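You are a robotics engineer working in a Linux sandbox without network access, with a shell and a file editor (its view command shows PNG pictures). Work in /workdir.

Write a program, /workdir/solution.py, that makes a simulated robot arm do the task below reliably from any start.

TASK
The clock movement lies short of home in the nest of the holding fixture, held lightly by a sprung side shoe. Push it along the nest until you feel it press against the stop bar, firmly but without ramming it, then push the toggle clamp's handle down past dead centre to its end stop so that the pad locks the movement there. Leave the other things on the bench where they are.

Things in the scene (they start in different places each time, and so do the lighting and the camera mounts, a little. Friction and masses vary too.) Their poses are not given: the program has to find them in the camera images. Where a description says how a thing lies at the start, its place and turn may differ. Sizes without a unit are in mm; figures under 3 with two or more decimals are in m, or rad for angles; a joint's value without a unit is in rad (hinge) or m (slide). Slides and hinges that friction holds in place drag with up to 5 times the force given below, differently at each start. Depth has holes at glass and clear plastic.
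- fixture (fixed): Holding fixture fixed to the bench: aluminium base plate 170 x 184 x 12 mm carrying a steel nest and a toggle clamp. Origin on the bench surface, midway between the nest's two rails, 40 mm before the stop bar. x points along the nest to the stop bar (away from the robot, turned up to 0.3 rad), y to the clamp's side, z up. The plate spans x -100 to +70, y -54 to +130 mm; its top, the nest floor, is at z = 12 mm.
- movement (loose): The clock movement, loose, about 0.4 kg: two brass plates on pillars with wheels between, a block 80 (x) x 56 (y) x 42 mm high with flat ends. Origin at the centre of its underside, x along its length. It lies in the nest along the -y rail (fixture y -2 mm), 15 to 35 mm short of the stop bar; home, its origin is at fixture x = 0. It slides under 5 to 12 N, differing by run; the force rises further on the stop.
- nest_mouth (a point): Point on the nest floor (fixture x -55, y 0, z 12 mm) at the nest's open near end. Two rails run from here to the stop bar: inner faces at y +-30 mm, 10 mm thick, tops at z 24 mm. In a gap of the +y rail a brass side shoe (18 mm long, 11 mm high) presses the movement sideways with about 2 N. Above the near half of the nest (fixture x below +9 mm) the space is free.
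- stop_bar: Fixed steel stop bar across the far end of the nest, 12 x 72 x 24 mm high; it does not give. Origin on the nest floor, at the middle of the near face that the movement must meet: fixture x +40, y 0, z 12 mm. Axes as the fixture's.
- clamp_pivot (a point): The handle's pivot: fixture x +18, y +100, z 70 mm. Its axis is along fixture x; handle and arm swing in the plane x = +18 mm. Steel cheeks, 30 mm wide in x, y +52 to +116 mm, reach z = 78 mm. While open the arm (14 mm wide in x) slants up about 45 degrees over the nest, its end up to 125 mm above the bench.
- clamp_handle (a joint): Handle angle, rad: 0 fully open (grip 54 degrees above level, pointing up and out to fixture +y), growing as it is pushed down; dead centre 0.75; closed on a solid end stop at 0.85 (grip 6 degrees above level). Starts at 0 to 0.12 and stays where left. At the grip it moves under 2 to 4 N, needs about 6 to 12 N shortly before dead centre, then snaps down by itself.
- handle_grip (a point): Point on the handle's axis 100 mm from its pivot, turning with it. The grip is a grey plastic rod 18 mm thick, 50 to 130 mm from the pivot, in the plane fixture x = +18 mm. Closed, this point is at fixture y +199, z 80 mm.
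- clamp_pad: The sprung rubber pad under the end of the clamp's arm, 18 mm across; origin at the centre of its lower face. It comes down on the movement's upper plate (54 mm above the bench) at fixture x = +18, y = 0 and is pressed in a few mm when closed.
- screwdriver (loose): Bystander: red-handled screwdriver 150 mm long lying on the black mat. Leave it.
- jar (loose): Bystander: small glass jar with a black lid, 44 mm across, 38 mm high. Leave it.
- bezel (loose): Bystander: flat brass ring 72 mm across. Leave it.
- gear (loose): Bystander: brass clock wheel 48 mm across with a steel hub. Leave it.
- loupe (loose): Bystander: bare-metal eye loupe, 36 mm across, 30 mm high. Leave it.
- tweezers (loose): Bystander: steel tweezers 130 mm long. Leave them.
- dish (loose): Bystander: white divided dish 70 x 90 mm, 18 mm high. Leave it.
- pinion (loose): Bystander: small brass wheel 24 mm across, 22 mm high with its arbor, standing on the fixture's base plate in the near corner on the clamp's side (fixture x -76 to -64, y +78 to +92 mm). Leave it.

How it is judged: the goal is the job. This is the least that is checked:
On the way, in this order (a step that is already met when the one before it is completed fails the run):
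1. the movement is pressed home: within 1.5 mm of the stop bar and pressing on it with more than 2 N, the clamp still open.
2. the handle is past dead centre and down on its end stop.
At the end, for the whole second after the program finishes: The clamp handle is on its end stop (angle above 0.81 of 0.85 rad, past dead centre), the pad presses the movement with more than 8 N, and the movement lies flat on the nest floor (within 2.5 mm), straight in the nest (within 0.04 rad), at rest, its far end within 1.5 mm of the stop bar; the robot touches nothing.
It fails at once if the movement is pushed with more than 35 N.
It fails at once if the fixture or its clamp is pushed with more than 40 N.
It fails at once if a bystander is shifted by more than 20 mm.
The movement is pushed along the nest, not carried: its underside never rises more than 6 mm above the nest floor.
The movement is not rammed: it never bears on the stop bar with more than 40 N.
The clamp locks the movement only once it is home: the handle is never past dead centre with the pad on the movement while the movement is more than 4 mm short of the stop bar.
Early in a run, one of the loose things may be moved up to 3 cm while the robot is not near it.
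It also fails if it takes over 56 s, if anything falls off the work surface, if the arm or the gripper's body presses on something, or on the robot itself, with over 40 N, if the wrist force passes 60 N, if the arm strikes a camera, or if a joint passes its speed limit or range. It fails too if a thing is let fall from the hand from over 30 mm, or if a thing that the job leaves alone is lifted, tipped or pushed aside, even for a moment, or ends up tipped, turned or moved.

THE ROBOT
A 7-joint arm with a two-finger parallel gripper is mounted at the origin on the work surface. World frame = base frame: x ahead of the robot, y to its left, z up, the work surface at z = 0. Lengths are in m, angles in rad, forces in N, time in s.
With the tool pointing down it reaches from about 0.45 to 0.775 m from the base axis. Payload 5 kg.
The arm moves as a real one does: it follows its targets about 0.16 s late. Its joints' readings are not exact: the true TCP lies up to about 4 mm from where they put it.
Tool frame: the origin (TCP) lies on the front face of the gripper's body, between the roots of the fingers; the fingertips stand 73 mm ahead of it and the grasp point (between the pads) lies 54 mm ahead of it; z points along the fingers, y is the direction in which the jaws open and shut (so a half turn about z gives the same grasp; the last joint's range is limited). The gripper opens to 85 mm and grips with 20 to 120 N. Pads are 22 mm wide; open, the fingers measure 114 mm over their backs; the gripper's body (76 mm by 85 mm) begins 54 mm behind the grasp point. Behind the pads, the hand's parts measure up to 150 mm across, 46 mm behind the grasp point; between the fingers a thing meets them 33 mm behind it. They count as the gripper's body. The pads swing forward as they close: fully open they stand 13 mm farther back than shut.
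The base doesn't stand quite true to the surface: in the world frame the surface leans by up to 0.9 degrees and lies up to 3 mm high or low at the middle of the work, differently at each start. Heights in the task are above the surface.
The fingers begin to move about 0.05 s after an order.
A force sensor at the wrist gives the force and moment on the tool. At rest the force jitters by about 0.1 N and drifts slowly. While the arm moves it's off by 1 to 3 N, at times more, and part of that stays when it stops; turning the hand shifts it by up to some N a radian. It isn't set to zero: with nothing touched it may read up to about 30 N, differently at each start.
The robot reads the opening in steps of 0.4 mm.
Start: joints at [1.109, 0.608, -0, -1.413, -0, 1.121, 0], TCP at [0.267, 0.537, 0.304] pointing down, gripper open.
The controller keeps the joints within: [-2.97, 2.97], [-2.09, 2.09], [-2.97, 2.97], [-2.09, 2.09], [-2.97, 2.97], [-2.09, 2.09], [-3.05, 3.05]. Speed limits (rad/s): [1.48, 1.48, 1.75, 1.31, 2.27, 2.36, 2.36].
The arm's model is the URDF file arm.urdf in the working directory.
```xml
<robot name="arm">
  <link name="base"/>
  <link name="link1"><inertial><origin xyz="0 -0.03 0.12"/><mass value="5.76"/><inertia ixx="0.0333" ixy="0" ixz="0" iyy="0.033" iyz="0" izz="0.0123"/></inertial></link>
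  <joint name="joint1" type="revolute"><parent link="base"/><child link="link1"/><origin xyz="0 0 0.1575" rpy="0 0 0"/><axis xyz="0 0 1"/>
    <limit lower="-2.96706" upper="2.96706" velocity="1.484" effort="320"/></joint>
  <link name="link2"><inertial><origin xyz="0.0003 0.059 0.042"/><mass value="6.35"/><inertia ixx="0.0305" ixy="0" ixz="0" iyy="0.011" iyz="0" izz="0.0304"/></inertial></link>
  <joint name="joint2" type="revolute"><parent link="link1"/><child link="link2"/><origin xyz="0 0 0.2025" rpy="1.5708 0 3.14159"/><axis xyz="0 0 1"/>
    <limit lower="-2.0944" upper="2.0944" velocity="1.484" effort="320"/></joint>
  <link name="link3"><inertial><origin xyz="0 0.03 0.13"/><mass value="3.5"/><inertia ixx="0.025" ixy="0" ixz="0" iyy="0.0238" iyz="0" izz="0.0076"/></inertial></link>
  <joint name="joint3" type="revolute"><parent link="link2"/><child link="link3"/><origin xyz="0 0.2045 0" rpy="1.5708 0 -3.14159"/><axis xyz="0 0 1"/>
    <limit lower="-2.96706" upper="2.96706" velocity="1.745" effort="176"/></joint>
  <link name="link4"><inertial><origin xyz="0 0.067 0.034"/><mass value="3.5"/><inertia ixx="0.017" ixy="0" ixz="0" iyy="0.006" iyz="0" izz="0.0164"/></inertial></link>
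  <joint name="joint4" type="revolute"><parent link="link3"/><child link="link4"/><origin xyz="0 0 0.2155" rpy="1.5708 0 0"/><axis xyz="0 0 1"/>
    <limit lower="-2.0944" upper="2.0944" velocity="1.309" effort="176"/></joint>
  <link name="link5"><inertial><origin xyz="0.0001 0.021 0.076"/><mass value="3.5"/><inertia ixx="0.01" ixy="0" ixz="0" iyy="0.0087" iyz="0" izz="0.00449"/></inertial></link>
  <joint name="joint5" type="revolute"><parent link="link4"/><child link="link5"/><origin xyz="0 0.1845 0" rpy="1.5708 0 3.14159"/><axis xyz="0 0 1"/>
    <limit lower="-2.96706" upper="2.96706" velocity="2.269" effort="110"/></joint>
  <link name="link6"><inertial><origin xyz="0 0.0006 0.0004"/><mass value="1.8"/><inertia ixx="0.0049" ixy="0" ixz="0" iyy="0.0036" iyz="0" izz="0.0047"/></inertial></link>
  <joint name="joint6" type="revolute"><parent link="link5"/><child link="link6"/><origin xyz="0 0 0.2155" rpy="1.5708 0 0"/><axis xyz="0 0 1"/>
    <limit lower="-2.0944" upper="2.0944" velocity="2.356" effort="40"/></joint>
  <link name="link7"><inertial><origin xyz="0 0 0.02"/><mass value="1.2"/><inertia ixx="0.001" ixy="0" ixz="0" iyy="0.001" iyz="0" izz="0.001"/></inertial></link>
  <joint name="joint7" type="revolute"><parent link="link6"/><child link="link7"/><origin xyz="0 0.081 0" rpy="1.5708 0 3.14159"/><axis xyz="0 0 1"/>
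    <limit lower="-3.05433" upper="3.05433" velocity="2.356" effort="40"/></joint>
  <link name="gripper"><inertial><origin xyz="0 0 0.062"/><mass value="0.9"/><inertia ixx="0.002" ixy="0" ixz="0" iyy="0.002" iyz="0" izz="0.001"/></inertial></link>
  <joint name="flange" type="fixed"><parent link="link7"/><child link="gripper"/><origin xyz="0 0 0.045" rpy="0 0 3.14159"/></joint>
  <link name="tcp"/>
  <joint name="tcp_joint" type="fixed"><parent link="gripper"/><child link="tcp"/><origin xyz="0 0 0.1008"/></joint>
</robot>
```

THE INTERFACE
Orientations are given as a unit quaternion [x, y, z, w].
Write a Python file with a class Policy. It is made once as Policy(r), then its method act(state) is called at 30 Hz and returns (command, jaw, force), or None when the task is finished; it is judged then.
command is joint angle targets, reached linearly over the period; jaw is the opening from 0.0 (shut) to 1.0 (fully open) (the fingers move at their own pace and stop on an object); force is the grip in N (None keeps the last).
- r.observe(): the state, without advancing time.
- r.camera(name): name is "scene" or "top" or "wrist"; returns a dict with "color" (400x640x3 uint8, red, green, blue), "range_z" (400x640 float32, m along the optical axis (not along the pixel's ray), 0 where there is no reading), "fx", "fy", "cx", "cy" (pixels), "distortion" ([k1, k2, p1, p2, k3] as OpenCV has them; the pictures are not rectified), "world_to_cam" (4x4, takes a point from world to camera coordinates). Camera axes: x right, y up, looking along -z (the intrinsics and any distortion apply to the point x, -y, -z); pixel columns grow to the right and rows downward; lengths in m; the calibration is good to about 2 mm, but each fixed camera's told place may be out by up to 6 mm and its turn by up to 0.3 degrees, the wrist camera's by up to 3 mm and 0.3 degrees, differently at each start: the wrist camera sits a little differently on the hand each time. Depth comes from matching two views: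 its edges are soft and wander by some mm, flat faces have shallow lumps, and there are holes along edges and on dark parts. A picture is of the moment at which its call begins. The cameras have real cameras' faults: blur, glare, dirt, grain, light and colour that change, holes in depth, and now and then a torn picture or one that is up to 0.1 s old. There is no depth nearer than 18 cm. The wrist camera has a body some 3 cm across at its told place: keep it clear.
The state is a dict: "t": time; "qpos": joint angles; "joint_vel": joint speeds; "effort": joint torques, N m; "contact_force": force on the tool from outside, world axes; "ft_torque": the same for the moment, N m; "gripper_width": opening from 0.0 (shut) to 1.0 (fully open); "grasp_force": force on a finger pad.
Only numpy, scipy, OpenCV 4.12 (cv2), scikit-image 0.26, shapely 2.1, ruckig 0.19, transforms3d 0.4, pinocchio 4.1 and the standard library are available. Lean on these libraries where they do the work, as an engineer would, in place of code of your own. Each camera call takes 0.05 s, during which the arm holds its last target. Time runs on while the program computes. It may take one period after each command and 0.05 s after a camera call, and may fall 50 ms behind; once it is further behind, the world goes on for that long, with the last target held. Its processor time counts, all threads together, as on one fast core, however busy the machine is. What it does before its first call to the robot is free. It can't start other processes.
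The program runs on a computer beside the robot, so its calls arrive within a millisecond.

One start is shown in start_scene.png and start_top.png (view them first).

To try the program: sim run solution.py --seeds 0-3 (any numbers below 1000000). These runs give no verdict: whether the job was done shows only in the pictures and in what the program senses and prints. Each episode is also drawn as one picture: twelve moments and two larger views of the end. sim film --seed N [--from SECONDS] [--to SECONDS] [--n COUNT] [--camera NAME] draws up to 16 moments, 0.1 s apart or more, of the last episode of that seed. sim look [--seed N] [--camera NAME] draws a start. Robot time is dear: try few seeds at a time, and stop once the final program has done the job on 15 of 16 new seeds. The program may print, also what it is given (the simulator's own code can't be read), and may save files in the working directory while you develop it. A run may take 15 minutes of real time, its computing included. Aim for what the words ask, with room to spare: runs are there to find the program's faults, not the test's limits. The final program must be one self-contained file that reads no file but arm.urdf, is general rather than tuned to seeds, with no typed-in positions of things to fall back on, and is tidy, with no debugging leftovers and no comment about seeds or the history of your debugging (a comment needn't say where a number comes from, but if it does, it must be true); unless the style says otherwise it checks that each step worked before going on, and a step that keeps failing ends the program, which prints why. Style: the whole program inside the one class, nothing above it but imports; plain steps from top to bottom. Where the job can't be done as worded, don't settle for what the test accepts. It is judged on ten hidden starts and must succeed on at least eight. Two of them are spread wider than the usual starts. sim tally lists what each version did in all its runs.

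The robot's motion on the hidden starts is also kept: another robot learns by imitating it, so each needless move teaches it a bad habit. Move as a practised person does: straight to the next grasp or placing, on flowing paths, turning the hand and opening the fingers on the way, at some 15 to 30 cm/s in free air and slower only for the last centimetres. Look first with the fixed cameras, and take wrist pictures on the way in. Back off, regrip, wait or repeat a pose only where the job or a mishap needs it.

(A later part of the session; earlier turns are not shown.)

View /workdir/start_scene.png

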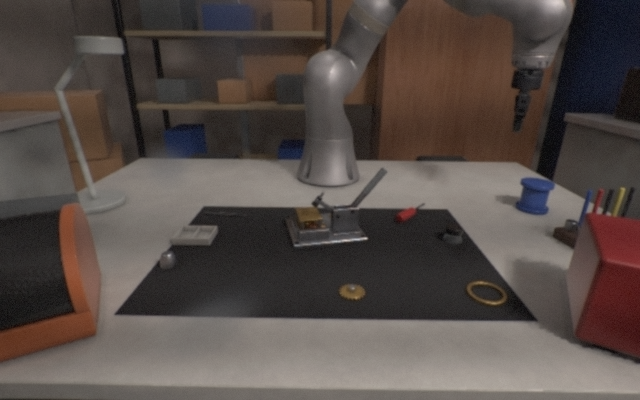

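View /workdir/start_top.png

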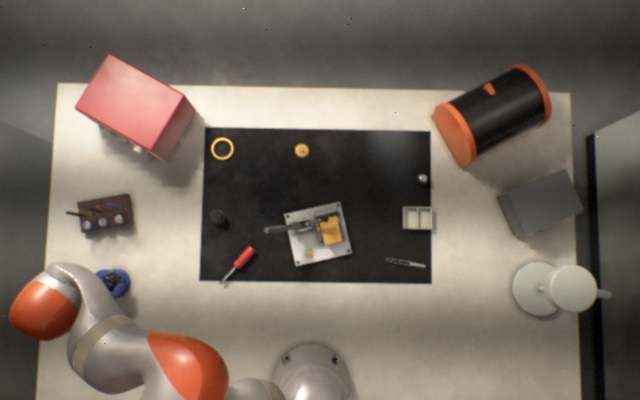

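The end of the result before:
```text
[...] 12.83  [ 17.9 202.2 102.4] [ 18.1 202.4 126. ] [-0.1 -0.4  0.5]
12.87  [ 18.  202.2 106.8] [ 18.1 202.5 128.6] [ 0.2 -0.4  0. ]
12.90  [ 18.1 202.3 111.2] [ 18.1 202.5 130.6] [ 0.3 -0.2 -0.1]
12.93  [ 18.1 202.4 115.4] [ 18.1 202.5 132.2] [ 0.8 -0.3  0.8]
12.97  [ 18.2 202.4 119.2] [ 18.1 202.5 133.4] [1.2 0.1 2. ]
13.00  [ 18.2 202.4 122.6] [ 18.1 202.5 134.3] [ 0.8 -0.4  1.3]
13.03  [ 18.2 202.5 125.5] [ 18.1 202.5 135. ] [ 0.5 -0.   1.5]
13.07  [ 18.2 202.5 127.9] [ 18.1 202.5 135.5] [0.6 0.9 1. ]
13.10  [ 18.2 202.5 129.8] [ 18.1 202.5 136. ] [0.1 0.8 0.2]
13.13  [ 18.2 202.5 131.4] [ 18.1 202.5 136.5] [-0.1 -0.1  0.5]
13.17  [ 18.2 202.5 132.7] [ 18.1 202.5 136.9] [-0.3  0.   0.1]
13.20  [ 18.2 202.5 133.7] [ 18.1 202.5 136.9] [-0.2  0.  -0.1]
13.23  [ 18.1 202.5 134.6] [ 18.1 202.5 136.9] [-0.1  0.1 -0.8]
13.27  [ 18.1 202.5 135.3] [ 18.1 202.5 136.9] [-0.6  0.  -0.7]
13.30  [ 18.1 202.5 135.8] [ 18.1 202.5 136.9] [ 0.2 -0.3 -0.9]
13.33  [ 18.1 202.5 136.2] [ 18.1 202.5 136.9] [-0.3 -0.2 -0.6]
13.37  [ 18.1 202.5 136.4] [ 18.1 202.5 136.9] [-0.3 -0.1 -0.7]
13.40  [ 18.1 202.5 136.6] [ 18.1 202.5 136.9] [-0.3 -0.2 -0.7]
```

View /workdir/pics/film_13_0.png

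```bash
cd /workdir; sim film --seed 0 --from 3.6 --to 13 --n 12 --camera wrist
```

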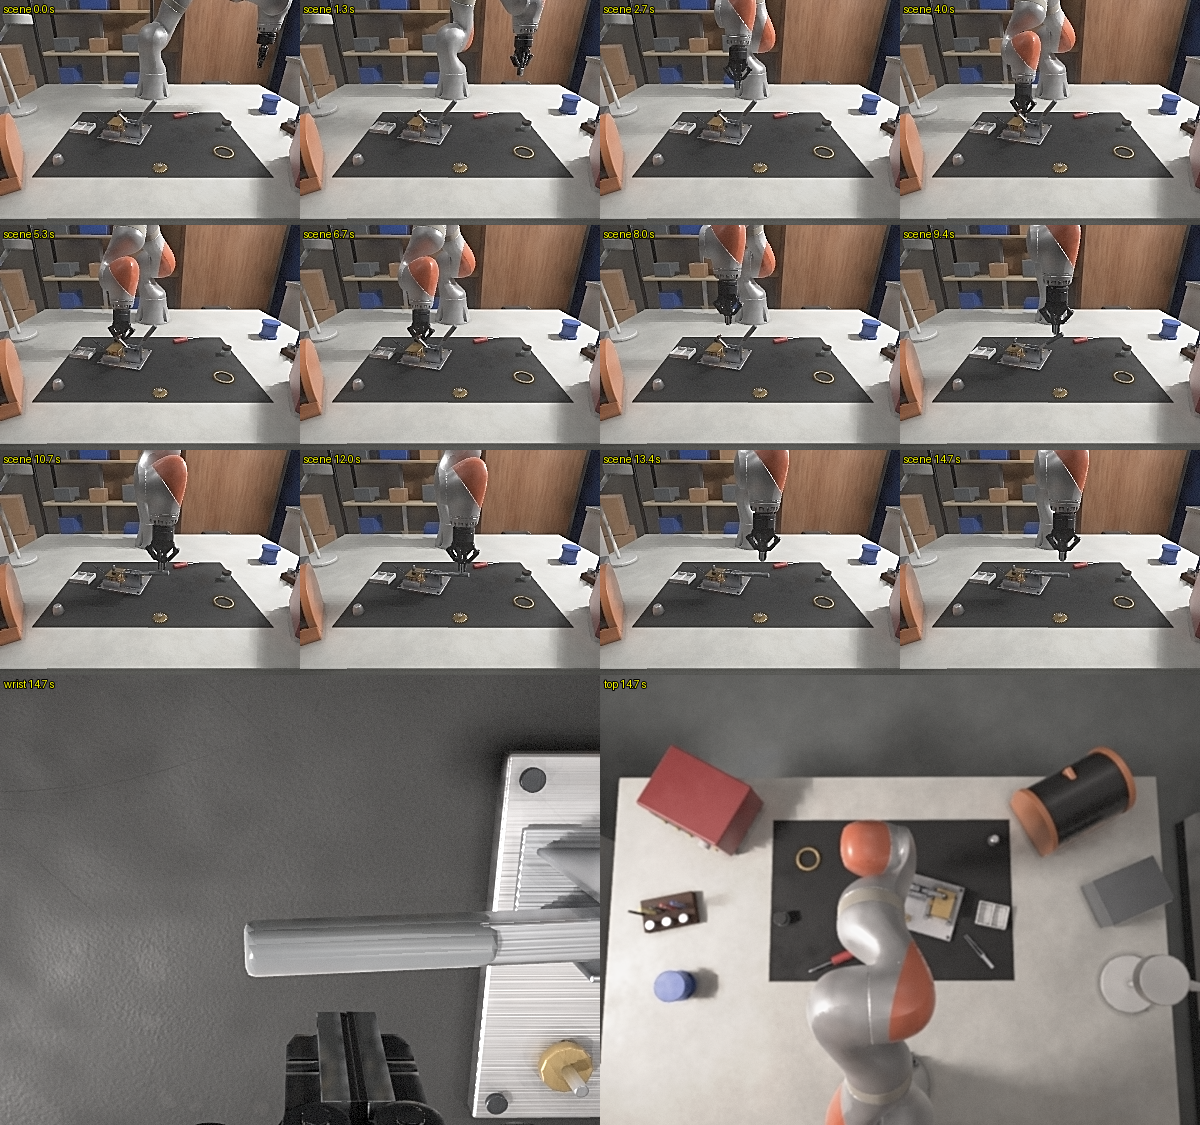

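```text
picture: /workdir/pics/part_0_0.png
```

View /workdir/pics/part_0_0.png

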